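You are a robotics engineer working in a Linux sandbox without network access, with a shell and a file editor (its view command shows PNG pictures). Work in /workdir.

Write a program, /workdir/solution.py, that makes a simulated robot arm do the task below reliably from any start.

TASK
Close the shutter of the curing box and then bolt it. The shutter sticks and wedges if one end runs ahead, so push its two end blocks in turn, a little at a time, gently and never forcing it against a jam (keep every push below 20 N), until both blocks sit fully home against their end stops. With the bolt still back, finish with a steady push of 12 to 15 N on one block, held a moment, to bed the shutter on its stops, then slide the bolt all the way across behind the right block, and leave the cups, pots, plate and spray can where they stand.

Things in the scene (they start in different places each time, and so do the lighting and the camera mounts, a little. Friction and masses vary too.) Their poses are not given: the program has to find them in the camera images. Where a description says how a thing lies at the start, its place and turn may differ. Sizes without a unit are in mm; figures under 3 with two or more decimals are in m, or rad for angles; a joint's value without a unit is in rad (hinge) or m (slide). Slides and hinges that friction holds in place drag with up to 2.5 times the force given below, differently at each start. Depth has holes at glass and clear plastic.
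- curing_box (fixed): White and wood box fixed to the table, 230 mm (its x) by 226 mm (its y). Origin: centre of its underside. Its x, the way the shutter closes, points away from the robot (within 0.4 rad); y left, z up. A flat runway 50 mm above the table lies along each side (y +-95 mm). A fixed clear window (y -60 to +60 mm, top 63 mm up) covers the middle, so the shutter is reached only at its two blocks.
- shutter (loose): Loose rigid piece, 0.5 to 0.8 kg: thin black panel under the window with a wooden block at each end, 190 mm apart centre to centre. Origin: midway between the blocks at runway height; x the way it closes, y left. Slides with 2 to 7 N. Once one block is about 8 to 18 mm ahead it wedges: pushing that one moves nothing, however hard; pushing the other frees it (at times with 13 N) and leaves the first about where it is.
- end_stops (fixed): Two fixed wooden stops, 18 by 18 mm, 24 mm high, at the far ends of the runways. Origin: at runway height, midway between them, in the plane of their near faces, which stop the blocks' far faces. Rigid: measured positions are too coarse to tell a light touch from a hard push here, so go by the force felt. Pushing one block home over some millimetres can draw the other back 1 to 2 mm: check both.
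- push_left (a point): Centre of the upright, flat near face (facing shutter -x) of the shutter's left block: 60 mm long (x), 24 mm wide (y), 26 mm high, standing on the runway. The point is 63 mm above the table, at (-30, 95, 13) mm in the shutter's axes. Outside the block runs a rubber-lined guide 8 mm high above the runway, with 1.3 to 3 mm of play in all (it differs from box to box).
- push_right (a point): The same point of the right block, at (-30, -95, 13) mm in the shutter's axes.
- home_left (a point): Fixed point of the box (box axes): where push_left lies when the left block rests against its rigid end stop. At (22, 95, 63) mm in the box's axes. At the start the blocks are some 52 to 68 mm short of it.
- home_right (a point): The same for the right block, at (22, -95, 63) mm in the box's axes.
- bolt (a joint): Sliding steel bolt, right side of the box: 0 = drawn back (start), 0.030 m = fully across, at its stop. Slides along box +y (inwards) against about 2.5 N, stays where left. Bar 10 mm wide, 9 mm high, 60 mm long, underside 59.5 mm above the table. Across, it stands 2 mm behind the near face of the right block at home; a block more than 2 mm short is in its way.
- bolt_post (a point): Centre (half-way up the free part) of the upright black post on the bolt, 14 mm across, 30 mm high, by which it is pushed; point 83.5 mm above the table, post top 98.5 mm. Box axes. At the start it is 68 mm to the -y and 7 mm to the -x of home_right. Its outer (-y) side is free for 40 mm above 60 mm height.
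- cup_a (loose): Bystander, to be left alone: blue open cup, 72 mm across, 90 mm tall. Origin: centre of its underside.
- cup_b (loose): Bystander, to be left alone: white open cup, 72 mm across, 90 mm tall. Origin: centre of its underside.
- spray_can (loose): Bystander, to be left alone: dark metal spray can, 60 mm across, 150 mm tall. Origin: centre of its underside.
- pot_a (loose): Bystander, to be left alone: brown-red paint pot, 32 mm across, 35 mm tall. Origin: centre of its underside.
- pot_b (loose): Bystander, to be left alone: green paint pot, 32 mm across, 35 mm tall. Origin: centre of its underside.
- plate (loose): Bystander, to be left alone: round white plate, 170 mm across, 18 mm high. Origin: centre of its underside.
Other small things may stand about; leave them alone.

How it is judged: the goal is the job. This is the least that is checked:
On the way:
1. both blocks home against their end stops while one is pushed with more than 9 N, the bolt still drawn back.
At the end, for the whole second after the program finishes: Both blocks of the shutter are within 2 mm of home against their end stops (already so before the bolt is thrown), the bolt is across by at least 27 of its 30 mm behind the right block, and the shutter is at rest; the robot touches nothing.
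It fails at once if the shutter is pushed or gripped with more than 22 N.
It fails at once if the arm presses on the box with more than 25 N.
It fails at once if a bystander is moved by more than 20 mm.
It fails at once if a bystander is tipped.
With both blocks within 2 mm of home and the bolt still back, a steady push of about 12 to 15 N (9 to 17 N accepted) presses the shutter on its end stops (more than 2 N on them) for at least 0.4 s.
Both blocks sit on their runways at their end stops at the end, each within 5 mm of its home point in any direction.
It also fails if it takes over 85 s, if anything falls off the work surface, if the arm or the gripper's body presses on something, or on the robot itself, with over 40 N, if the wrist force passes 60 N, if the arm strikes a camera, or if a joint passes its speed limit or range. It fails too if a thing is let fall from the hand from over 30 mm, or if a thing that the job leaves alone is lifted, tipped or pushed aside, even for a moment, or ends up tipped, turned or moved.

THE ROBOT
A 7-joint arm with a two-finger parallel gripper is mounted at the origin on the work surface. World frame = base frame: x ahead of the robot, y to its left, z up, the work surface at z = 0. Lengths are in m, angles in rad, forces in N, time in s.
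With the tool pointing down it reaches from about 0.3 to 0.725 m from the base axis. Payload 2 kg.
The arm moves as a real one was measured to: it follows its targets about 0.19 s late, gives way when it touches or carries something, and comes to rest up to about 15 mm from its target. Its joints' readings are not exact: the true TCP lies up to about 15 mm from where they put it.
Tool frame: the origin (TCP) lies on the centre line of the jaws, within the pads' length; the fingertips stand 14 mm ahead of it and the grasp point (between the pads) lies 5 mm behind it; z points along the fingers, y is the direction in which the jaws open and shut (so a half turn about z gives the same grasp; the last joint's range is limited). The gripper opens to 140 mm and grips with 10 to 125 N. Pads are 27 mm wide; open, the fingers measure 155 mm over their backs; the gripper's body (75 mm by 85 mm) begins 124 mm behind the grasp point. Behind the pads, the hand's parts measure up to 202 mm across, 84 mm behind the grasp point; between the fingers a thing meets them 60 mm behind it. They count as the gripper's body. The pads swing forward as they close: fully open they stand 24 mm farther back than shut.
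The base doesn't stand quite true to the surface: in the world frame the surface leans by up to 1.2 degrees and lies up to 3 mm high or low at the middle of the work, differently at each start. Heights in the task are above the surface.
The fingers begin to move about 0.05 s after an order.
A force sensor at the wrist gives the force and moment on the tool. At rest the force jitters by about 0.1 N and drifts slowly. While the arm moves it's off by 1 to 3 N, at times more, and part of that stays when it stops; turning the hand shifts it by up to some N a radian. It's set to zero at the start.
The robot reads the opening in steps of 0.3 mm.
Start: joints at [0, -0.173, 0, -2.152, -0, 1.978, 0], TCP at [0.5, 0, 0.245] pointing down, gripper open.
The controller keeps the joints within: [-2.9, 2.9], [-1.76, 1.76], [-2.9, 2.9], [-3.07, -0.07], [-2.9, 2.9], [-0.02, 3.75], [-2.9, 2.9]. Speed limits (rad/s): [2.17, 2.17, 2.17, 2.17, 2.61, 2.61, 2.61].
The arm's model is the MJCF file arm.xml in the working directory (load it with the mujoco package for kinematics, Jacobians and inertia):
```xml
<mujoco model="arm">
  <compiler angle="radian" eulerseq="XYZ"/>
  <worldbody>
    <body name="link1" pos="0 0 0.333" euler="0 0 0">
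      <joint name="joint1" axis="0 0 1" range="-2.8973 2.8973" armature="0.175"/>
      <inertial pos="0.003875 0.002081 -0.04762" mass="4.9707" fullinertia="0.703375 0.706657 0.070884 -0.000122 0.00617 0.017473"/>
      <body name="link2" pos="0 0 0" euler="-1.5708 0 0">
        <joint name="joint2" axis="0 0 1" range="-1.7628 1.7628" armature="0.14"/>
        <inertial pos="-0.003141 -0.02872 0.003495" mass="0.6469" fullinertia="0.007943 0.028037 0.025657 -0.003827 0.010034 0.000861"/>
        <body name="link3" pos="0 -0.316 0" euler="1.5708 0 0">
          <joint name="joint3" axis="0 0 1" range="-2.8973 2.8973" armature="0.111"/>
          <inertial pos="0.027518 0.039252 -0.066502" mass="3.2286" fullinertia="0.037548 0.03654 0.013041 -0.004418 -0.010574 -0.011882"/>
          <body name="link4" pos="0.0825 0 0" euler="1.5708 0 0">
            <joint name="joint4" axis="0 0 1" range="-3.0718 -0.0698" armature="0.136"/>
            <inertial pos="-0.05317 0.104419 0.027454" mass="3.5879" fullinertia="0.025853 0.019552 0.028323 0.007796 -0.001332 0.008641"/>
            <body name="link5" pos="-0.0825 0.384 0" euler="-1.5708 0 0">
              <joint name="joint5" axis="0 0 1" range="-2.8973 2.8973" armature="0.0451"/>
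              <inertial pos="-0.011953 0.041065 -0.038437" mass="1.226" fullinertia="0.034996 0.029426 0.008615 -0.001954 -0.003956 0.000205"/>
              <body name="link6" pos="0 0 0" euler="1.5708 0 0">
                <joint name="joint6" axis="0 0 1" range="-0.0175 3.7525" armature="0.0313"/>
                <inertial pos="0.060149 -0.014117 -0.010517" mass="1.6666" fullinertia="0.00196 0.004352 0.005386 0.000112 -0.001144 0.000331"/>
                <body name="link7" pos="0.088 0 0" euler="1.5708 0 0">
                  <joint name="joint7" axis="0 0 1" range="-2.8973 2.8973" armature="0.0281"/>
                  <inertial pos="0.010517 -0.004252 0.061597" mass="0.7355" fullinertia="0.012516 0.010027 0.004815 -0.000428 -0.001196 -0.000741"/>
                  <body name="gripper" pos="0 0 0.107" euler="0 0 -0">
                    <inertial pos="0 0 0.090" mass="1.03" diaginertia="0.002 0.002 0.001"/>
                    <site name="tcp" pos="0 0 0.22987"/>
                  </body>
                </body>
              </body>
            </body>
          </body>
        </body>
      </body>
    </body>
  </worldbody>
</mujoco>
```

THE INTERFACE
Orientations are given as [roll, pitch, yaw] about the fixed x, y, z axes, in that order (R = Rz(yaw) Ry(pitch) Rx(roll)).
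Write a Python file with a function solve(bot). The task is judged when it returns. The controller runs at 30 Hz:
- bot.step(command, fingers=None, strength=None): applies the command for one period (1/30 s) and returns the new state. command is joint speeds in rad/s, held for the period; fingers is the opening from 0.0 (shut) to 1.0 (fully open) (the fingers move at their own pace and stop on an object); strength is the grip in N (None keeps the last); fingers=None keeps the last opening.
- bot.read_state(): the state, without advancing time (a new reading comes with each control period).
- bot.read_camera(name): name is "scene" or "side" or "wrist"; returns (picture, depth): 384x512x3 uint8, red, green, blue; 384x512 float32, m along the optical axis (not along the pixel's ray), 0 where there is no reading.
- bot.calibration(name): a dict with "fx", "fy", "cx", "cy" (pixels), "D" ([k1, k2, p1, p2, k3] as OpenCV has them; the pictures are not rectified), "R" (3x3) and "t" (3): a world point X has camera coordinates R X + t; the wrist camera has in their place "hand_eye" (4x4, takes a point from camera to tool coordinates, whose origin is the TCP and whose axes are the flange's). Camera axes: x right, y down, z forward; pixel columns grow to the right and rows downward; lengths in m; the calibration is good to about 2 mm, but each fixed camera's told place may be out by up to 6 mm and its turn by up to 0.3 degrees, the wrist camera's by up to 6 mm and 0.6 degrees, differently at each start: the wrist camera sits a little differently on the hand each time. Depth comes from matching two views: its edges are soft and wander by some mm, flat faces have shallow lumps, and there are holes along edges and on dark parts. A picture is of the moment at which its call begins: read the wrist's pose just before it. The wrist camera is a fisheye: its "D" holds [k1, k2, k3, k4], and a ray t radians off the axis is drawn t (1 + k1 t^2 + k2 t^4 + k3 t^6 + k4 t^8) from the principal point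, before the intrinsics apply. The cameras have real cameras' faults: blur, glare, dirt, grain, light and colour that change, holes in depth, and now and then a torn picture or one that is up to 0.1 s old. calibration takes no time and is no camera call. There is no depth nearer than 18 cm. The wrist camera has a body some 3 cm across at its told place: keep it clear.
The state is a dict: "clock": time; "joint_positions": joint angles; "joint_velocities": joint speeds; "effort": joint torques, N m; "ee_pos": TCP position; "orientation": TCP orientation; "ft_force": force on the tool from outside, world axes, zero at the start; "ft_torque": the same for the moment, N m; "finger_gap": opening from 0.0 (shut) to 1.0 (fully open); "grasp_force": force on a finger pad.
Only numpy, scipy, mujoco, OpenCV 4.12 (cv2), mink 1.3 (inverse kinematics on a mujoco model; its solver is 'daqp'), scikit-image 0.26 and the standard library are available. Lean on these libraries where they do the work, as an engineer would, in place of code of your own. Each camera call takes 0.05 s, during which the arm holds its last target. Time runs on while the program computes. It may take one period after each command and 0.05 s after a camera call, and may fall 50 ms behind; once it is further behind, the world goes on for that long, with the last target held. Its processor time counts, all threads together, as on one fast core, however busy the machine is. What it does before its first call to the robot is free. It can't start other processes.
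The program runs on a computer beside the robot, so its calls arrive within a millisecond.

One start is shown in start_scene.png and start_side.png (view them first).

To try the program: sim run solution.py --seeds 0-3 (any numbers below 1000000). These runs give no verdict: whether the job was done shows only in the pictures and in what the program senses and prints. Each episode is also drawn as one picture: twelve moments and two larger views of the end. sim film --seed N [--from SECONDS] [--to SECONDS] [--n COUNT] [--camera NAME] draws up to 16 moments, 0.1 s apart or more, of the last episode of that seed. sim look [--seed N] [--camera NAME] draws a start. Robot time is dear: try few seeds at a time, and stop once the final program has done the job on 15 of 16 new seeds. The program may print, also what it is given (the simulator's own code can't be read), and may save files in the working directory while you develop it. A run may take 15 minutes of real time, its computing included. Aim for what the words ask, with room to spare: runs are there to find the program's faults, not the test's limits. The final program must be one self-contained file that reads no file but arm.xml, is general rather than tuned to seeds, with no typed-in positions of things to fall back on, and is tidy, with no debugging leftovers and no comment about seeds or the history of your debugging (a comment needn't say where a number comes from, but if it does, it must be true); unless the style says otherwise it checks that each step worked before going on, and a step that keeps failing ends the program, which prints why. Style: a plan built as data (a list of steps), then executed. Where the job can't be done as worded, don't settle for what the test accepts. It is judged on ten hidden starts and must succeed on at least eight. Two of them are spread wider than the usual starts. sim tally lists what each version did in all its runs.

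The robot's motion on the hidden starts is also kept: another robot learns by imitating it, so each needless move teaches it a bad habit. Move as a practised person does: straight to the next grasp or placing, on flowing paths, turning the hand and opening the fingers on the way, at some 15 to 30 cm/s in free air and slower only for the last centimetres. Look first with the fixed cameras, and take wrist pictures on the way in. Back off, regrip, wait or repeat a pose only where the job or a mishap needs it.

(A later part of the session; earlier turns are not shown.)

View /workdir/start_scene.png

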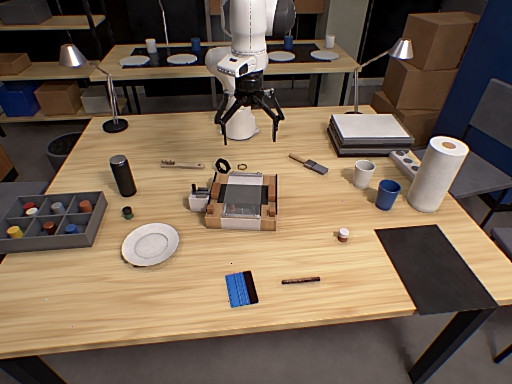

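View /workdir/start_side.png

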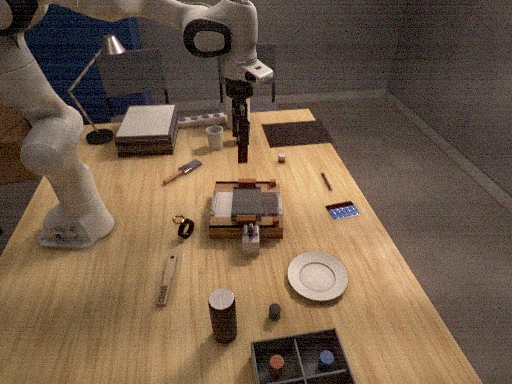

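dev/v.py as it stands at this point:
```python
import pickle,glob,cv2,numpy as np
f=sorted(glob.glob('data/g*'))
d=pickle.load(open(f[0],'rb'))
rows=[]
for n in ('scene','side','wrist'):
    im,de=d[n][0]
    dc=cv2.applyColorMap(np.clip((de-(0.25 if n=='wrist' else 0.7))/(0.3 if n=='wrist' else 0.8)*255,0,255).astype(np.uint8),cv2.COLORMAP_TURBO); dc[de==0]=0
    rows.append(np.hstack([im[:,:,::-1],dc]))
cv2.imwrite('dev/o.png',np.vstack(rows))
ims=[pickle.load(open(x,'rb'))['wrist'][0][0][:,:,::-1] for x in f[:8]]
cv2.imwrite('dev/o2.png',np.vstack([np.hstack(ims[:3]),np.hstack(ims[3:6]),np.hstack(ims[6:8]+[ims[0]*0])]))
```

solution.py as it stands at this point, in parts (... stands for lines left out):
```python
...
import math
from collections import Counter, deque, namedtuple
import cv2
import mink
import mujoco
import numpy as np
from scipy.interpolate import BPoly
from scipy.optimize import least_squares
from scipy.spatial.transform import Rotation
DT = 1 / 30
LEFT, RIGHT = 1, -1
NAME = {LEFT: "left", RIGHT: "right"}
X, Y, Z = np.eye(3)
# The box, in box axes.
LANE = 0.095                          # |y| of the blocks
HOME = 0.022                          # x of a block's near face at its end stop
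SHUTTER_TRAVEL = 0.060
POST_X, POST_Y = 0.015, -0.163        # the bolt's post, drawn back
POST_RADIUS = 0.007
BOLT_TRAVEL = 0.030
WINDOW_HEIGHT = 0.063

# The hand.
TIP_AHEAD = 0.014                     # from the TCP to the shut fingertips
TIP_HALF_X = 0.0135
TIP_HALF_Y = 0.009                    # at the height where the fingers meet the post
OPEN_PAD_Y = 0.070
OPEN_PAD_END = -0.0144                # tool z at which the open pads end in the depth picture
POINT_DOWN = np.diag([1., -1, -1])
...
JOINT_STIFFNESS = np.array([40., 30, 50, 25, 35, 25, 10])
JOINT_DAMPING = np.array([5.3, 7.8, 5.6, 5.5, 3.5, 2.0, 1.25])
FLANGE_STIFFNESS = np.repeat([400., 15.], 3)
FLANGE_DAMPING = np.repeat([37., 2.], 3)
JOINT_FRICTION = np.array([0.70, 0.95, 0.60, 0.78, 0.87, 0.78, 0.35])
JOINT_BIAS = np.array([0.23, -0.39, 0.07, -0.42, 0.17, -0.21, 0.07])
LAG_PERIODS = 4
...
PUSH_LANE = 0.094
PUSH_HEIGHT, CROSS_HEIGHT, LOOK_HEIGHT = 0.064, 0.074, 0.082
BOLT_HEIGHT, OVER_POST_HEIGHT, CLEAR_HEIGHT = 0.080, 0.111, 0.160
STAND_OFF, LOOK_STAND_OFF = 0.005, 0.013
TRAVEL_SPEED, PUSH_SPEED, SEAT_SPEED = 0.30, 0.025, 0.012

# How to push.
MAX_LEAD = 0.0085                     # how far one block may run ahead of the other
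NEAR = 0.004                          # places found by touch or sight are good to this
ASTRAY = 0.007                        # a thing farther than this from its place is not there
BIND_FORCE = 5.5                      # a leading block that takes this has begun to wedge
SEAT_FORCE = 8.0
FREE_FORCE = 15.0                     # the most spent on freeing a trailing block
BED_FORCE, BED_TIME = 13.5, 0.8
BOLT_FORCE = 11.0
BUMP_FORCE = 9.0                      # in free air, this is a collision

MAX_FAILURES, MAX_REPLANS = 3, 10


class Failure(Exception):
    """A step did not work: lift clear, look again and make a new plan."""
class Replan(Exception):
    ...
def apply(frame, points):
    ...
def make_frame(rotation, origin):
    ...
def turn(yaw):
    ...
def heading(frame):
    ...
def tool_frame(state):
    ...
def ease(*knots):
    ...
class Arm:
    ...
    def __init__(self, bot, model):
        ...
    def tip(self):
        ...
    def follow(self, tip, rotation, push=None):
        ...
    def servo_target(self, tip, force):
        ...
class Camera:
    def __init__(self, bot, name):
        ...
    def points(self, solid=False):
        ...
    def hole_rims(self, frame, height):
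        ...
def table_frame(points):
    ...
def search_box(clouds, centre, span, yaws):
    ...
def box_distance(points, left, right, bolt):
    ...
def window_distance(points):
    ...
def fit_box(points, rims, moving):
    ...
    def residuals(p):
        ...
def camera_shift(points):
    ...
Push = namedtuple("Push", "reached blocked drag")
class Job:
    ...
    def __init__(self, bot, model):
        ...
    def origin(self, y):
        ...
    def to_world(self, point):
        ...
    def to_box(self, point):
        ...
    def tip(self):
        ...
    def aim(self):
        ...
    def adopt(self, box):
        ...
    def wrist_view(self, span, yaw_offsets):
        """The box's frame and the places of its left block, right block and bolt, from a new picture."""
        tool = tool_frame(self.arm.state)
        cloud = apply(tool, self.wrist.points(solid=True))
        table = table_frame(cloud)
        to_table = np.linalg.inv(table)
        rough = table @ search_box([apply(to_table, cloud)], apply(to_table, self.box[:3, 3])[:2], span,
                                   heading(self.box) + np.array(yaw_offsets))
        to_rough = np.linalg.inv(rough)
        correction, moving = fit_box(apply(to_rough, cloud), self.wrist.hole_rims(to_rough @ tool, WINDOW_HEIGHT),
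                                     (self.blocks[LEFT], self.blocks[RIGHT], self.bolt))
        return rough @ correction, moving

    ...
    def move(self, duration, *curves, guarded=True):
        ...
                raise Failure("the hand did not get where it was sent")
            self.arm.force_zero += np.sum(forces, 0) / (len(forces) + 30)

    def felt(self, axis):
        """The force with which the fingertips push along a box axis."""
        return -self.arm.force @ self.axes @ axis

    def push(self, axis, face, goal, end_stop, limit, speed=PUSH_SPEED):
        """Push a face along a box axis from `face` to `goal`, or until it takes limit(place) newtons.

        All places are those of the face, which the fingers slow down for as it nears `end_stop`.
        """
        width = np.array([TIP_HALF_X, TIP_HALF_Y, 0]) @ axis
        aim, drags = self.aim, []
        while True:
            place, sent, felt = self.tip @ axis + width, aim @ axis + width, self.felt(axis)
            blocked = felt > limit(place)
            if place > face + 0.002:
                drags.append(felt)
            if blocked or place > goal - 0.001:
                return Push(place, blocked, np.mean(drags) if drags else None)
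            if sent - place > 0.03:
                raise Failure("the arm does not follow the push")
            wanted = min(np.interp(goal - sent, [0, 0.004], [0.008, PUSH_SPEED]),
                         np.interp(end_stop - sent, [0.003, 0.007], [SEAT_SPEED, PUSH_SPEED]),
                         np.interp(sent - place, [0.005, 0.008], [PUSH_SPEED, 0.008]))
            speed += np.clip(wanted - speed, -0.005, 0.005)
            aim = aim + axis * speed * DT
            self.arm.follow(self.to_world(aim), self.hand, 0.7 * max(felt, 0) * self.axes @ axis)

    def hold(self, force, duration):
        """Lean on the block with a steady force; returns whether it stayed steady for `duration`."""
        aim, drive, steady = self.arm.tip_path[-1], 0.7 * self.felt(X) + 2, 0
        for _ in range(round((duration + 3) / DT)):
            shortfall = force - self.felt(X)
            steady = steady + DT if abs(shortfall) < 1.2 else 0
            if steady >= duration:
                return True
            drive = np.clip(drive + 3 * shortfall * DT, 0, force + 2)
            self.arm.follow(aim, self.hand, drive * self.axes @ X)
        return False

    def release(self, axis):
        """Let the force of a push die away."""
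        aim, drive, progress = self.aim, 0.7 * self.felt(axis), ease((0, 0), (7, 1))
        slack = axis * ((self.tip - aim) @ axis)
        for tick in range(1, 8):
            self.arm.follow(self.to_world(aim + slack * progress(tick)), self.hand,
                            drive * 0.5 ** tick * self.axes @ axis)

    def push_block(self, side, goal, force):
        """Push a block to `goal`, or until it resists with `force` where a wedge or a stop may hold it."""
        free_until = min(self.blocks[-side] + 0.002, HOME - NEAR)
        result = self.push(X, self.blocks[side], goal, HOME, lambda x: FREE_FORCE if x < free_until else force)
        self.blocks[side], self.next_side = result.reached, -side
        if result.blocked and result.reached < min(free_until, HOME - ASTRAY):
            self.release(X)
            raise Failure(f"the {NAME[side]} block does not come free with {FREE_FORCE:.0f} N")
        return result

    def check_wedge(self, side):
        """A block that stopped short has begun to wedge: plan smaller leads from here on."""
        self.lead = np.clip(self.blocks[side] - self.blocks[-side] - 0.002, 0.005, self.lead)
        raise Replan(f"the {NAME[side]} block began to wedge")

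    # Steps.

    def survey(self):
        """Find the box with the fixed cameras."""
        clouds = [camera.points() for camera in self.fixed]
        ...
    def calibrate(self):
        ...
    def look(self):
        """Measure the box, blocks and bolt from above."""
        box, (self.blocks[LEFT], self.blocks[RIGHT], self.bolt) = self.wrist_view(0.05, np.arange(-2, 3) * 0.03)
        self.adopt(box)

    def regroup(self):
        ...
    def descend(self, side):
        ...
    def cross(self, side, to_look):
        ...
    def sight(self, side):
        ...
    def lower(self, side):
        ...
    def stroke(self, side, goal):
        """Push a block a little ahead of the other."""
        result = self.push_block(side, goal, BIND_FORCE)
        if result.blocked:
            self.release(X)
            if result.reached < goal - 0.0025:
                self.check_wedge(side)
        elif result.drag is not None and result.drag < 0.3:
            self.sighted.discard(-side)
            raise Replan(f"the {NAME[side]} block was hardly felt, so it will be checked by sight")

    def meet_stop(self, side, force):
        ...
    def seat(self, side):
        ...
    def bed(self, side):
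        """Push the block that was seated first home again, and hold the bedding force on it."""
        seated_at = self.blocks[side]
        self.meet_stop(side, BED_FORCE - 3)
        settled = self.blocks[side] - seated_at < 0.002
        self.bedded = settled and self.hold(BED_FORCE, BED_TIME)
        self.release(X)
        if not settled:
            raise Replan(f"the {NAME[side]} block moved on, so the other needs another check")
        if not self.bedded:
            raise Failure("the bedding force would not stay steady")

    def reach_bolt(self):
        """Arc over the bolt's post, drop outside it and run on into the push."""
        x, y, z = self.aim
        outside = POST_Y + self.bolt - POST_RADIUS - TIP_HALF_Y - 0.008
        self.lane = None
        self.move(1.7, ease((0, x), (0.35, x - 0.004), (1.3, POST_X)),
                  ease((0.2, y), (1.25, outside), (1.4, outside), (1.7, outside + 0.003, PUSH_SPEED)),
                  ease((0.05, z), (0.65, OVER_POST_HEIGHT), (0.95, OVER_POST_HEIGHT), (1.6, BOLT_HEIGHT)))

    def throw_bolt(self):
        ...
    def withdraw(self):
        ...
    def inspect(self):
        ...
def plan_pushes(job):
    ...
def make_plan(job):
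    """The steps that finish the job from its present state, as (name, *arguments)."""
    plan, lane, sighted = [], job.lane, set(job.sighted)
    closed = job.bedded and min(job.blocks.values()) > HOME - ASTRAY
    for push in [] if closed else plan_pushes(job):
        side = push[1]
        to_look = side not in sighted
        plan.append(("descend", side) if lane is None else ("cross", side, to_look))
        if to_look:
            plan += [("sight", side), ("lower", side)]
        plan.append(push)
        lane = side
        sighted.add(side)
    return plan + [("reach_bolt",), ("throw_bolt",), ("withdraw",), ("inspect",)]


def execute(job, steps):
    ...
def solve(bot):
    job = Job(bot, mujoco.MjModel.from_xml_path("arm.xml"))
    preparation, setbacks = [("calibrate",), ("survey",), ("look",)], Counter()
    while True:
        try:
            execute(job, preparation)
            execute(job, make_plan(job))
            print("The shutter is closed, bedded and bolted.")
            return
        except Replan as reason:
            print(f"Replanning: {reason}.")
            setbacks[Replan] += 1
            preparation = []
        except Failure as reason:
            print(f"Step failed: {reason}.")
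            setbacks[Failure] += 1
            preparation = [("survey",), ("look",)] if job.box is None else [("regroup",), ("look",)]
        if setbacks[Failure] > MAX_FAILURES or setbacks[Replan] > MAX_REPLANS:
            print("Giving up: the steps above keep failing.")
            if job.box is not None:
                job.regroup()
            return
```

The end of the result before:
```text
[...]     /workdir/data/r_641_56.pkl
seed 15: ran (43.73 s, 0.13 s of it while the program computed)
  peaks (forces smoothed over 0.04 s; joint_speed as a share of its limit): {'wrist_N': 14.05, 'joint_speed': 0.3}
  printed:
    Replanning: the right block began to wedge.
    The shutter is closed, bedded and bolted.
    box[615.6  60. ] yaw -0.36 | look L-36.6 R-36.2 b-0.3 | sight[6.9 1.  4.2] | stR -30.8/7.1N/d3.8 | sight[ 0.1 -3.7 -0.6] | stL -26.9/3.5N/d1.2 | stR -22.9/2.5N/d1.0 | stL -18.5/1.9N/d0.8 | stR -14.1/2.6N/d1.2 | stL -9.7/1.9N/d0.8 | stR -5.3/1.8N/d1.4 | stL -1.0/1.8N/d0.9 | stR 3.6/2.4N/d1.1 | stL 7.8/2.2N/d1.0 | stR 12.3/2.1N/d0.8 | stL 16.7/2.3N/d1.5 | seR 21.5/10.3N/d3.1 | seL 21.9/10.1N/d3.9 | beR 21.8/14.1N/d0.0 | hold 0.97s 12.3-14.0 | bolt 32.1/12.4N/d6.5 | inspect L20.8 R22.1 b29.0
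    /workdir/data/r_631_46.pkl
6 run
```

```bash
cd /workdir; cat > dev/fx.py <<'E'
import sys,pickle,glob,numpy as np,cv2,itertools
out=[]
for f in sys.argv[1:]:
    L=pickle.load(open(f,'rb'))['log'];I=np.full((230,1500,3),255,np.uint8)
    for x in range(-50,26,5): cv2.line(I,((x+52)*19,0),((x+52)*19,230),(220,)*3);cv2.putText(I,str(x),((x+52)*19,226),0,.4,(0,0,0))
    for y in range(0,11,2): cv2.line(I,(0,190-y*17),(1500,190-y*17),(220,)*3)
    for tag,g in itertools.groupby(L,lambda s:s['tag']):
        g=list(g)
        if tag in('stroke','seat'):
            P=np.array([[(s['tip'][0]*1e3+13.5+52)*19,190+s['F'][0]*17] for s in g]);cv2.polylines(I,[np.int32(P)],False,(0,0,220) if g[0]['tip'][1]<0 else (220,0,0),1,cv2.LINE_AA)
    cv2.putText(I,f+' red=right',(5,14),0,.5,(0,0,0));out.append(I)
cv2.imwrite('dev/o.png',np.vstack(out))
E
python dev/fx.py data/r_608_-138.pkl data/r_631_46.pkl data/r_547_105.pkl data/r_588_39.pkl data/r_542_20.pkl data/r_641_56.pkl
python - <<'E'
import pickle,cv2,numpy as np
R=[]
for f in ['data/r_608_-138.pkl','data/r_631_46.pkl']:
    W=[s for s in pickle.load(open(f,'rb'))['shots'] if s[0]=='wrist'];R.append(np.hstack([w[2][0][...,::-1] for w in W[2:5]]))
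cv2.imwrite('dev/o2.png',np.vstack(R))
E
```

View /workdir/dev/o.png

View /workdir/dev/o2.png

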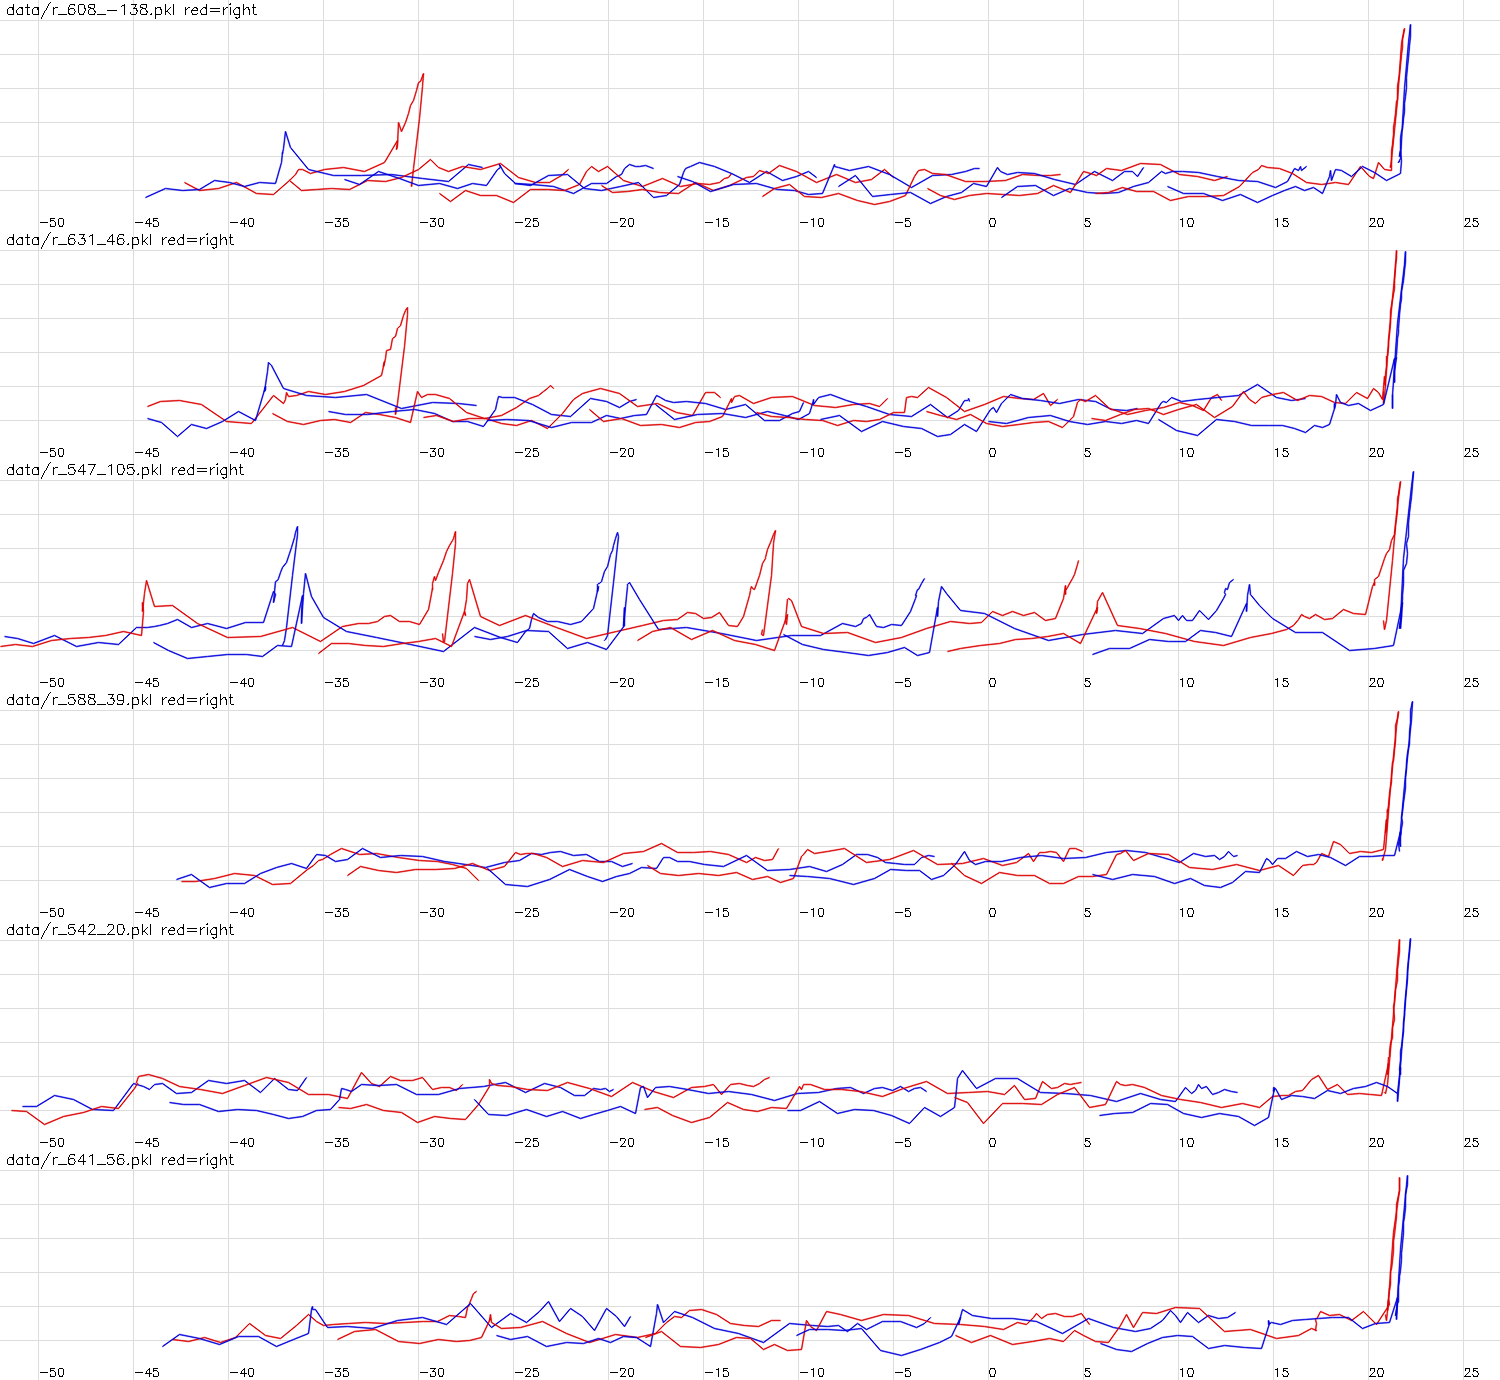

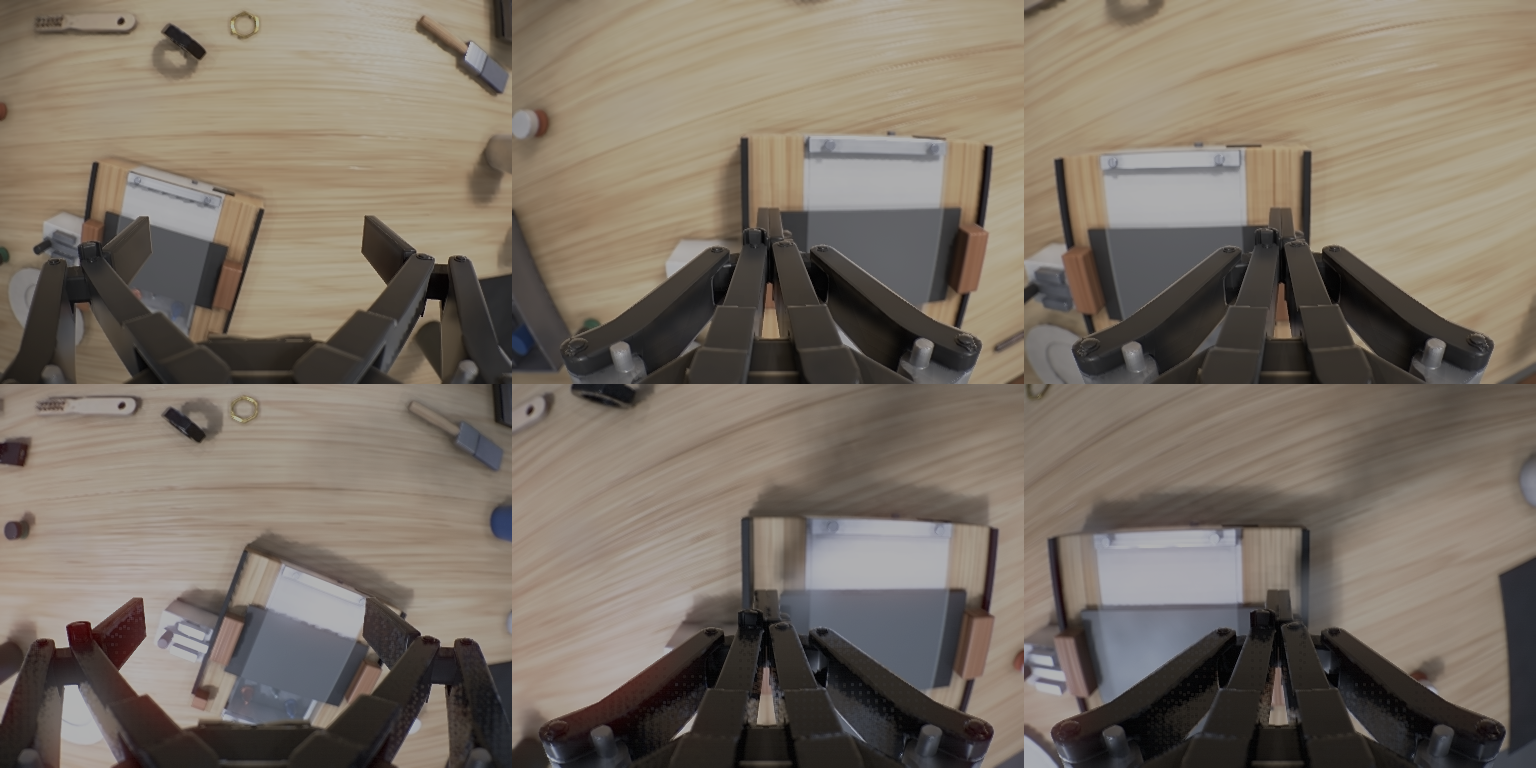

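```bash
cd /workdir; python - <<'E'
s=open('solution.py').read()
def rep(a,b):
    global s
    assert s.count(a)==1,(s.count(a),a); s=s.replace(a,b)
rep('''    def check_wedge(self, side):
        """A block that stopped short has begun to wedge: plan smaller leads from here on."""
        self.lead = np.clip(self.blocks[side] - self.blocks[-side] - 0.002, 0.005, self.lead)
        raise Replan(f"the {NAME[side]} block began to wedge")
''','''    def give_way(self, side):
        """A block has begun to wedge: ease off, and plan smaller leads from here on."""
        self.release(X)
        self.lead = max(self.lead - 0.0015, MIN_LEAD)
        raise Replan(f"the {NAME[side]} block began to wedge")
''')
rep('''            self.release(X)
            if result.reached < goal - 0.0025:
                self.check_wedge(side)
        elif result.drag is not None and result.drag < 0.3:''','''            self.give_way(side)
        if result.drag is not None and result.drag < 0.25:''')
rep('''            self.release(X)
            self.check_wedge(side)
''','''            self.give_way(side)
''')
rep('MAX_LEAD = 0.0085                     # how far','MIN_LEAD, MAX_LEAD = 0.005, 0.0085    # how far')
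rep('''WINDOW_HEIGHT = 0.063
''','''WINDOW_HEIGHT = 0.063
BLOCK_SIGHT_BIAS = 0.0015             # the blocks look this much farther on than touch finds them
''')
rep('''        return rough @ correction, moving
''','''        return rough @ correction, moving - BLOCK_SIGHT_BIAS * np.array([1, 1, 0])
''')
rep('BED_FORCE - 3)','BED_FORCE - 3.5)')
rep('''            print("The shutter is closed, bedded and bolted.")''','''            print("The shutter is closed, bedded and bolted.  By sight the blocks are "
                  f"{1000 * (HOME - job.blocks[LEFT]):.1f} and {1000 * (HOME - job.blocks[RIGHT]):.1f} mm "
                  f"from home, and the bolt is {1000 * job.bolt:.1f} mm across.")''')
open('solution.py','w').write(s)
E
grep -n "LEAD" solution.py
cat > dev/inject.py <<'E'
import sys; sys.path[:0]=['/workdir/dev','/workdir']
import solution as S, run
def solve(bot):
    def wrap(name,when,after):
        f=getattr(S.Job,name);n=[0]
        def g(s,*a):
            n[0]+=1
            if n[0]==when and not after: raise S.Failure('injected before '+name)
            f(s,*a)
            if n[0]==when: after(s,*a)
        setattr(S.Job,name,g)
    def unfelt(s,side,goal): s.sighted.discard(-side); raise S.Replan('injected unfelt')
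    def fail(s,*a): raise S.Failure('injected')
    wrap('look',1,None);wrap('stroke',3,unfelt);wrap('stroke',5,fail);wrap('reach_bolt',1,fail)
    run.solve(bot)
E
sim run dev/inject.py --seeds 15 | grep -v drawn;  sim run dev/run.py --seeds 12 | grep -v drawn
```

```text
59:MIN_LEAD, MAX_LEAD = 0.005, 0.0085    # how far one block may run ahead of the other
343:        self.lead = MAX_LEAD
469:        self.lead = max(self.lead - 0.0015, MIN_LEAD)
seed 15: ran (49.39 s, 0.14 s of it while the program computed)
  peaks (forces smoothed over 0.04 s; joint_speed as a share of its limit): {'wrist_N': 13.46, 'joint_speed': 0.51}
  printed:
    Step failed: injected before look.
    Replanning: injected unfelt.
    Step failed: injected.
    Replanning: the right block began to wedge.
    Step failed: injected.
    The shutter is closed, bedded and bolted.  By sight the blocks are -0.4 and 2.0 mm from home, and the bolt is 28.3 mm across.
    box[615.6  60. ] yaw -0.36 | look L-38.0 R-38.0 b0.0 | look L-37.5 R-39.9 b0.1 | sight[ 7.4 -4.1 -0.2] | stL -31.9/1.7N/d0.8 | sight[-0.4  3.3  0.7] | stR -24.5/4.6N/d1.9 | stL -16.9/4.3N/d1.8 | sight[-0.3  0.4 -0.2] | stR -10.1/4.5N/d1.9 | stL -2.3/4.2N/d2.3 | look L-1.4 R-11.4 b-0.2 | sight[7.  0.  0.3] | stR 5.1/7.0N/d2.3 | sight[ 0.3 -3.5 -0.6] | stL 8.6/3.5N/d1.0 | stR 12.7/2.0N/d1.2 | stL 17.0/2.3N/d1.1 | seR 21.2/10.6N/d3.3 | seL 21.4/10.2N/d4.5 | beR 21.4/13.4N/d0.0 | hold 0.97s 12.5-13.4 | look L20.0 R21.0 b1.1 | bolt 32.5/12.6N/d6.4 | inspect L22.4 R20.0 b28.3
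    /workdir/data/r_631_46.pkl
1 run
seed 12: ran (37.48 s, 0.17 s of it while the program computed)
  peaks (forces smoothed over 0.04 s; joint_speed as a share of its limit): {'wrist_N': 13.87, 'joint_speed': 0.38}
  printed:
    The shutter is closed, bedded and bolted.  By sight the blocks are -0.1 and 1.5 mm from home, and the bolt is 30.9 mm across.
    box[525.5 120.1] yaw -0.24 | look L-43.7 R-47.8 b1.1 | sight[ 5.6 -2.8  0.6] | stR -37.3/5.1N/d1.9 | sight[ 0.7 -3.8 -0.7] | stL -30.0/2.9N/d0.8 | stR -22.6/3.5N/d1.2 | stL -15.2/3.3N/d1.2 | stR -8.2/3.1N/d1.2 | stL -0.6/3.2N/d1.4 | stR 6.6/4.1N/d1.7 | stL 13.8/3.1N/d1.1 | seR 21.6/10.9N/d3.0 | seL 22.5/10.8N/d3.3 | beR 22.1/14.4N/d0.0 | hold 1.00s 12.4-14.3 | bolt 31.6/12.8N/d6.4 | inspect L22.1 R20.5 b30.9
    /workdir/data/r_547_106.pkl
1 run
```

```bash
cd /workdir; python - <<'E'
s=open('solution.py').read()
a='''        box, (self.blocks[LEFT], self.blocks[RIGHT], self.bolt) = self.wrist_view(0.05, np.arange(-2, 3) * 0.03)
'''
assert a in s
s=s.replace(a,'''        box, (self.blocks[LEFT], self.blocks[RIGHT], bolt) = self.wrist_view(0.05, np.arange(-2, 3) * 0.03)
        self.bolt = bolt if bolt > ASTRAY else 0.0
''')
s=s.replace('''def push(self, axis, face, goal, end_stop, limit, speed=PUSH_SPEED):''','''def push(self, axis, face, goal, end_stop, limit):''').replace('aim, drags = self.aim, []','aim, speed, drags = self.aim, PUSH_SPEED, []')
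s=s.replace('''BUMP_FORCE = 9.0 ''','''LOAD_SHARE = 0.7                      # of the force felt, fed forward so that the arm gives less
BUMP_FORCE = 9.0 ''').replace('0.7 * max(felt','LOAD_SHARE * max(felt').replace('0.7 * self.felt','LOAD_SHARE * self.felt')
open('solution.py','w').write(s)
E
sed -n '325,680p' solution.py; awk 'length>118' solution.py
```

```bash
cd /workdir; sim run solution.py --seeds 100-107
```

```text

Push = namedtuple("Push", "reached blocked drag")


class Job:
    """What is known about the box, the basic motions, and the steps that plans are made of."""

    def __init__(self, bot, model):
        self.fixed = [Camera(bot, name) for name in ("scene", "side")]
        self.wrist = Camera(bot, "wrist")
        self.arm = Arm(bot, model)
        self.hand = tool_frame(self.arm.state)[:3, :3]
        self.lean = None          # the table's rotation, as the fixed cameras see it
        self.box = None           # the box's frame, as last seen
        self.axes = None          # the box's axes, for moving the arm
        self.origins = {}         # the joints' readings err differently in each lane: an origin for each
        self.sighted = set()      # the lanes whose origin has been measured from close by
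        self.blocks = dict.fromkeys(NAME, HOME - SHUTTER_TRAVEL)
        self.bolt = 0.0
        self.lead = MAX_LEAD
        self.lane = None          # the lane the fingertips are down in
        self.next_side = None     # the block that has to be pushed next, if it matters
        self.bedded = False

    # Frames.

    def origin(self, y):
        share = np.clip(0.5 + y / (2 * LANE), 0, 1)
        return share * self.origins[LEFT] + (1 - share) * self.origins[RIGHT]

    def to_world(self, point):
        return self.origin(point[1]) + self.axes @ point

    def to_box(self, point):
        local = np.zeros(3)
        for _ in range(3):
            local = (point - self.origin(local[1])) @ self.axes
        return local

    @property
    def tip(self):
        """Where the fingertips are, in box axes."""
        return self.to_box(self.arm.tip)

    @property
    def aim(self):
        """Where they were last sent, in box axes."""
        return self.to_box(self.arm.tip_path[-1])

    def adopt(self, box):
        self.box, self.axes = box, self.lean @ turn(heading(box))
        self.origins, self.sighted = dict.fromkeys(NAME, box[:3, 3]), set()

    def wrist_view(self, span, yaw_offsets):
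        """The box's frame and the places of its left block, right block and bolt, from a new picture."""
        tool = tool_frame(self.arm.state)
        cloud = apply(tool, self.wrist.points(solid=True))
        table = table_frame(cloud)
        to_table = np.linalg.inv(table)
        rough = table @ search_box([apply(to_table, cloud)], apply(to_table, self.box[:3, 3])[:2], span,
                                   heading(self.box) + np.array(yaw_offsets))
        to_rough = np.linalg.inv(rough)
        correction, moving = fit_box(apply(to_rough, cloud), self.wrist.hole_rims(to_rough @ tool, WINDOW_HEIGHT),
                                     (self.blocks[LEFT], self.blocks[RIGHT], self.bolt))
        return rough @ correction, moving - BLOCK_SIGHT_BIAS * np.array([1, 1, 0])

    # Motions.

    def move(self, duration, *curves, guarded=True):
        """Follow x(t), y(t), z(t) through free air, squaring the hand to the box on the way."""
        start = Rotation.from_matrix(self.hand)
        swing = (Rotation.from_matrix(self.box[:3, :3] @ POINT_DOWN) * start.inv()).as_rotvec()
        progress, forces = ease((0, 0), (0.9 * duration, 1)), []
        for t in np.arange(1, round(duration / DT) + 1) * DT:
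            self.hand = (Rotation.from_rotvec(swing * progress(t)) * start).as_matrix()
            self.arm.follow(self.to_world(np.array([curve(t) for curve in curves])), self.hand)
            if t > 0.3:
                forces.append(self.arm.force.copy())
                if guarded and np.linalg.norm(np.mean(forces[-2:], 0)) > BUMP_FORCE:
                    raise Failure("the hand met something on its way")
        if guarded:
            if np.linalg.norm(self.to_box(self.arm.tip_path[0]) - self.tip) > 0.008:
                raise Failure("the hand did not get where it was sent")
            self.arm.force_zero += np.sum(forces, 0) / (len(forces) + 30)

    def felt(self, axis):
        """The force with which the fingertips push along a box axis."""
        return -self.arm.force @ self.axes @ axis

    def push(self, axis, face, goal, end_stop, limit):
        """Push a face along a box axis from `face` to `goal`, or until it takes limit(place) newtons.

        All places are those of the face, which the fingers slow down for as it nears `end_stop`.
        """
        width = np.array([TIP_HALF_X, TIP_HALF_Y, 0]) @ axis
        aim, speed, drags = self.aim, PUSH_SPEED, []
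        while True:
            place, sent, felt = self.tip @ axis + width, aim @ axis + width, self.felt(axis)
            blocked = felt > limit(place)
            if place > face + 0.002:
                drags.append(felt)
            if blocked or place > goal - 0.001:
                return Push(place, blocked, np.mean(drags) if drags else None)
            if sent - place > 0.03:
                raise Failure("the arm does not follow the push")
            wanted = min(np.interp(goal - sent, [0, 0.004], [0.008, PUSH_SPEED]),
                         np.interp(end_stop - sent, [0.003, 0.007], [SEAT_SPEED, PUSH_SPEED]),
                         np.interp(sent - place, [0.005, 0.008], [PUSH_SPEED, 0.008]))
            speed += np.clip(wanted - speed, -0.005, 0.005)
            aim = aim + axis * speed * DT
            self.arm.follow(self.to_world(aim), self.hand, LOAD_SHARE * max(felt, 0) * self.axes @ axis)

    def hold(self, force, duration):
        """Lean on the block with a steady force; returns whether it stayed steady for `duration`."""
        aim, drive, steady = self.arm.tip_path[-1], LOAD_SHARE * self.felt(X) + 2, 0
        for _ in range(round((duration + 3) / DT)):
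            shortfall = force - self.felt(X)
            steady = steady + DT if abs(shortfall) < 1.2 else 0
            if steady >= duration:
                return True
            drive = np.clip(drive + 3 * shortfall * DT, 0, force + 2)
            self.arm.follow(aim, self.hand, drive * self.axes @ X)
        return False

    def release(self, axis):
        """Let the force of a push die away."""
        aim, drive, progress = self.aim, LOAD_SHARE * self.felt(axis), ease((0, 0), (7, 1))
        slack = axis * ((self.tip - aim) @ axis)
        for tick in range(1, 8):
            self.arm.follow(self.to_world(aim + slack * progress(tick)), self.hand,
                            drive * 0.5 ** tick * self.axes @ axis)

    def push_block(self, side, goal, force):
        """Push a block to `goal`, or until it resists with `force` where a wedge or a stop may hold it."""
        free_until = min(self.blocks[-side] + 0.002, HOME - NEAR)
        result = self.push(X, self.blocks[side], goal, HOME, lambda x: FREE_FORCE if x < free_until else force)
        self.blocks[side], self.next_side = result.reached, -side
        if result.blocked and result.reached < min(free_until, HOME - ASTRAY):
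            self.release(X)
            raise Failure(f"the {NAME[side]} block does not come free with {FREE_FORCE:.0f} N")
        return result

    def give_way(self, side):
        """A block has begun to wedge: ease off, and plan smaller leads from here on."""
        self.release(X)
        self.lead = max(self.lead - 0.0015, MIN_LEAD)
        raise Replan(f"the {NAME[side]} block began to wedge")

    # Steps.

    def survey(self):
        """Find the box with the fixed cameras."""
        clouds = [camera.points() for camera in self.fixed]
        tables = [table_frame(cloud) for cloud in clouds]
        level = [apply(np.linalg.inv(table), cloud) for table, cloud in zip(tables, clouds)]
        rough = search_box(level, self.arm.tip[:2], 0.4, np.arange(-0.72, 0.73, 0.06))
        self.lean = Rotation.from_matrix([table[:3, :3] for table in tables]).mean().as_matrix()
        self.adopt(make_frame(self.lean, np.mean([table[:3, 3] for table in tables], 0)) @ rough)

    def calibrate(self):
        """Tie the wrist camera to the fingers while they are still open."""
        self.wrist.mount[:3, 3] -= camera_shift(np.vstack([self.wrist.points() for _ in range(2)]))

    def look(self):
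        """Measure the box, blocks and bolt from above."""
        box, (self.blocks[LEFT], self.blocks[RIGHT], bolt) = self.wrist_view(0.05, np.arange(-2, 3) * 0.03)
        self.bolt = bolt if bolt > ASTRAY else 0.0
        self.adopt(box)

    def regroup(self):
        """After a failure: lift clear, to where the wrist camera sees the whole box."""
        self.lane = self.next_side = None
        x, y, z = self.aim
        self.move(2.0, ease((0, x), (0.4, x - 0.003), (0.6, x - 0.003), (1.8, 0.04)), ease((0.6, y), (1.8, 0)),
                  ease((0.1, z), (1.4, 0.2)), guarded=False)

    def descend(self, side):
        """Come down to just above the lane, behind a block."""
        x, y, z = self.aim
        goal = np.array([self.blocks[side] - TIP_HALF_X - LOOK_STAND_OFF, side * PUSH_LANE, LOOK_HEIGHT])
        time = max(1.0, 1.875 * np.linalg.norm(goal - self.aim) / TRAVEL_SPEED)
        self.move(time + 0.1, ease((0, x), (0.9 * time, goal[0])), ease((0, y), (0.9 * time, goal[1])),
                  ease((0.1 * time, z), (time, goal[2])))
        self.lane = side

    def cross(self, side, to_look):
        """Swing over the window to the other block, and either run on into the push or stop to look."""
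        x, y, z = self.aim
        behind = self.blocks[side] - TIP_HALF_X - (LOOK_STAND_OFF if to_look else STAND_OFF)
        back, across = min(x - 0.005, behind - 0.003), ease((0.1, y), (1.3, side * PUSH_LANE))
        if to_look:
            self.move(1.4, ease((0, x), (0.6, back), (1.3, behind)), across, ease((0.05, z), (0.7, LOOK_HEIGHT)))
        else:
            self.move(4 / 3, ease((0, x), (0.6, back), (1.0, back), (4 / 3, behind, PUSH_SPEED)), across,
                      ease((0.05, z), (0.55, CROSS_HEIGHT), (0.85, CROSS_HEIGHT), (4 / 3, PUSH_HEIGHT)))
        self.lane = side

    def sight(self, side):
        """Place this lane relative to the fingertips, and check the other block, which is in view."""
        tip = self.arm.tip
        box, (left, right, _) = self.wrist_view(0.02, [0])
        self.origins[side] = tip - self.axes @ apply(np.linalg.inv(box), tip)
        surprise = (right if side == LEFT else left) - self.blocks[-side]
        if abs(surprise) > ASTRAY:
            raise Failure(f"the {NAME[-side]} block is not where it should be")
        if self.next_side is None:                  # nothing touched yet: this is the best view so far
            self.origins[-side] = self.origins[side]
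            self.blocks = {key: place + surprise / 2 for key, place in self.blocks.items()}
        self.sighted.add(side)

    def lower(self, side):
        """Drop behind the block and run on into the push."""
        x, y, z = self.aim
        behind = self.blocks[side] - TIP_HALF_X - STAND_OFF - 0.001
        self.move(0.6, ease((0, x), (0.6, behind, PUSH_SPEED)), ease((0, y), (0.5, side * PUSH_LANE)),
                  ease((0, z), (0.6, PUSH_HEIGHT)))

    def stroke(self, side, goal):
        """Push a block a little ahead of the other."""
        result = self.push_block(side, goal, BIND_FORCE)
        if result.blocked:
            self.give_way(side)
        if result.drag is not None and result.drag < 0.25:
            self.sighted.discard(-side)
            raise Replan(f"the {NAME[side]} block was hardly felt, so it will be checked by sight")

    def meet_stop(self, side, force):
        """Push a block until it resists with `force`, and check that this is at its end stop."""
        result = self.push_block(side, HOME + ASTRAY, force)
        if not result.blocked:
            raise Failure(f"no end stop was felt on the {NAME[side]}")
        if result.reached < HOME - ASTRAY:
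            self.give_way(side)

    def seat(self, side):
        """Push a block onto its end stop."""
        self.meet_stop(side, SEAT_FORCE)
        self.release(X)

    def bed(self, side):
        """Push the block that was seated first home again, and hold the bedding force on it."""
        seated_at = self.blocks[side]
        self.meet_stop(side, BED_FORCE - 3.5)
        settled = self.blocks[side] - seated_at < 0.002
        self.bedded = settled and self.hold(BED_FORCE, BED_TIME)
        self.release(X)
        if not settled:
            raise Replan(f"the {NAME[side]} block moved on, so the other needs another check")
        if not self.bedded:
            raise Failure("the bedding force would not stay steady")

    def reach_bolt(self):
        """Arc over the bolt's post, drop outside it and run on into the push."""
        x, y, z = self.aim
        outside = POST_Y + self.bolt - POST_RADIUS - TIP_HALF_Y - 0.008
        self.lane = None
        self.move(1.7, ease((0, x), (0.35, x - 0.004), (1.3, POST_X)),
                  ease((0.2, y), (1.25, outside), (1.4, outside), (1.7, outside + 0.003, PUSH_SPEED)),
                  ease((0.05, z), (0.65, OVER_POST_HEIGHT), (0.95, OVER_POST_HEIGHT), (1.6, BOLT_HEIGHT)))

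    def throw_bolt(self):
        """Slide the bolt until it meets its stop."""
        back = POST_Y - POST_RADIUS
        across = back + BOLT_TRAVEL
        result = self.push(Y, back + self.bolt, across + ASTRAY, across, lambda y: BOLT_FORCE)
        self.release(Y)
        self.bolt = min(result.reached - back, BOLT_TRAVEL)
        if not result.blocked:
            raise Failure("the bolt's stop was not felt")
        if self.bolt < BOLT_TRAVEL - NEAR:
            self.bedded = self.bolt > ASTRAY        # any earlier, it is the right block that is in the way
            raise Failure(f"the bolt stopped after {1000 * self.bolt:.0f} mm")

    def withdraw(self):
        """Leave the post and lift clear."""
        x, y, z = self.aim
        self.move(1.0, ease((0.2, x), (0.9, x + 0.02)), ease((0, y), (0.4, y - 0.006)),
                  ease((0.1, z), (0.9, CLEAR_HEIGHT)))

    def inspect(self):
        """Confirm by sight that the blocks are home and the bolt is across."""
        self.look()
        if min(self.blocks.values()) < HOME - ASTRAY or self.bolt < BOLT_TRAVEL - ASTRAY:
            raise Failure("the shutter does not look closed and bolted")


# ----------------------------------------------------------------------------------- the plan

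def plan_pushes(job):
    """The pushes that walk the shutter home in equal strokes and end on the bolt's side."""
    blocks, first = job.blocks, job.next_side
    if first is None and abs(blocks[LEFT] - blocks[RIGHT]) > NEAR:
        first = min(blocks, key=blocks.get)
    start = (blocks[LEFT] + blocks[RIGHT]) / 2 if first is None else blocks[-first]
    count = max(1, math.ceil((HOME - start) / job.lead))
    sides = [RIGHT if (count - k) % 2 == 0 else LEFT for k in range(1, count + 1)]
    if first not in (None, sides[0]):
        sides.insert(0, first)
    goals = np.linspace(start, HOME, len(sides) + 1)[1:]
    pushes = [("stroke", side, goal) for side, goal in zip(sides, goals) if goal < HOME - NEAR]
    last = [("seat", RIGHT), ("seat", LEFT), ("bed", RIGHT)]
    if (-pushes[-1][1] if pushes else first) == LEFT:
        last = last[1:] if blocks[RIGHT] > HOME - NEAR else [("seat", LEFT)] + last
    return pushes + last


def make_plan(job):
    """The steps that finish the job from its present state, as (name, *arguments)."""
    plan, lane, sighted = [], job.lane, set(job.sighted)
    closed = job.bedded and min(job.blocks.values()) > HOME - ASTRAY
    for push in [] if closed else plan_pushes(job):
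        side = push[1]
        to_look = side not in sighted
        plan.append(("descend", side) if lane is None else ("cross", side, to_look))
        if to_look:
            plan += [("sight", side), ("lower", side)]
        plan.append(push)
        lane = side
        sighted.add(side)
    return plan + [("reach_bolt",), ("throw_bolt",), ("withdraw",), ("inspect",)]


def execute(job, steps):
    for name, *arguments in steps:
        getattr(job, name)(*arguments)


def solve(bot):
    job = Job(bot, mujoco.MjModel.from_xml_path("arm.xml"))
    preparation, setbacks = [("calibrate",), ("survey",), ("look",)], Counter()
    while True:
        try:
            execute(job, preparation)
            execute(job, make_plan(job))
            print("The shutter is closed, bedded and bolted.  By sight the blocks are "
                  f"{1000 * (HOME - job.blocks[LEFT]):.1f} and {1000 * (HOME - job.blocks[RIGHT]):.1f} mm "
                  f"from home, and the bolt is {1000 * job.bolt:.1f} mm across.")
            return
        except Replan as reason:
            print(f"Replanning: {reason}.")
            setbacks[Replan] += 1
            preparation = []
        except Failure as reason:
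            print(f"Step failed: {reason}.")
            setbacks[Failure] += 1
            preparation = [("survey",), ("look",)] if job.box is None else [("regroup",), ("look",)]
        if setbacks[Failure] > MAX_FAILURES or setbacks[Replan] > MAX_REPLANS:
            print("Giving up: the steps above keep failing.")
            if job.box is not None:
                job.regroup()
            return
```

```text
seed 100: ran (32.82 s, 0.12 s of it while the program computed)
  peaks (forces smoothed over 0.04 s; joint_speed as a share of its limit): {'wrist_N': 13.54, 'joint_speed': 0.3}
  printed:
    The shutter is closed, bedded and bolted.  By sight the blocks are 2.4 and 1.2 mm from home, and the bolt is 29.0 mm across.
seed 101: ran (34.83 s, 0.1 s of it while the program computed)
  peaks (forces smoothed over 0.04 s; joint_speed as a share of its limit): {'wrist_N': 13.47, 'joint_speed': 0.28}
  printed:
    The shutter is closed, bedded and bolted.  By sight the blocks are 1.2 and 1.5 mm from home, and the bolt is 32.8 mm across.
seed 102: ran (31.68 s, 0.12 s of it while the program computed)
  peaks (forces smoothed over 0.04 s; joint_speed as a share of its limit): {'wrist_N': 13.29, 'joint_speed': 0.44}
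  printed:
    The shutter is closed, bedded and bolted.  By sight the blocks are -0.4 and 1.1 mm from home, and the bolt is 30.3 mm across.
seed 103: ran (39.43 s, 0.1 s of it while the program computed)
  peaks (forces smoothed over 0.04 s; joint_speed as a share of its limit): {'wrist_N': 13.34, 'joint_speed': 0.25}
  printed:
    Replanning: the left block began to wedge.
    The shutter is closed, bedded and bolted.  By sight the blocks are -0.4 and 0.9 mm from home, and the bolt is 32.0 mm across.
seed 104: ran (32.5 s)
  peaks (forces smoothed over 0.04 s; joint_speed as a share of its limit): {'wrist_N': 13.37, 'joint_speed': 0.26}
  printed:
    The shutter is closed, bedded and bolted.  By sight the blocks are 0.7 and 1.6 mm from home, and the bolt is 28.2 mm across.
seed 105: ran (40.05 s, 0.05 s of it while the program computed)
  peaks (forces smoothed over 0.04 s; joint_speed as a share of its limit): {'wrist_N': 14.0, 'joint_speed': 0.23}
  printed:
    Replanning: the right block began to wedge.
    The shutter is closed, bedded and bolted.  By sight the blocks are 0.6 and 1.6 mm from home, and the bolt is 29.9 mm across.
seed 106: ran (34.32 s, 0.05 s of it while the program computed)
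  peaks (forces smoothed over 0.04 s; joint_speed as a share of its limit): {'wrist_N': 13.51, 'joint_speed': 0.25}
  printed:
    The shutter is closed, bedded and bolted.  By sight the blocks are -0.4 and 1.3 mm from home, and the bolt is 30.7 mm across.
seed 107: ran (41.21 s, 0.14 s of it while the program computed)
  peaks (forces smoothed over 0.04 s; joint_speed as a share of its limit): {'wrist_N': 13.54, 'joint_speed': 0.3}
  printed:
    Replanning: the right block began to wedge.
    The shutter is closed, bedded and bolted.  By sight the blocks are -0.0 and 2.2 mm from home, and the bolt is 33.6 mm across.
seed 100 drawn, picture: /workdir/pics/film_33_100.png
seed 101 drawn, picture: /workdir/pics/film_33_101.png
seed 102 drawn, picture: /workdir/pics/film_33_102.png
seed 103 drawn, picture: /workdir/pics/film_33_103.png
seed 104 drawn, picture: /workdir/pics/film_33_104.png
seed 105 drawn, picture: /workdir/pics/film_33_105.png
seed 106 drawn, picture: /workdir/pics/film_33_106.png
seed 107 drawn, picture: /workdir/pics/film_33_107.png
8 run
```

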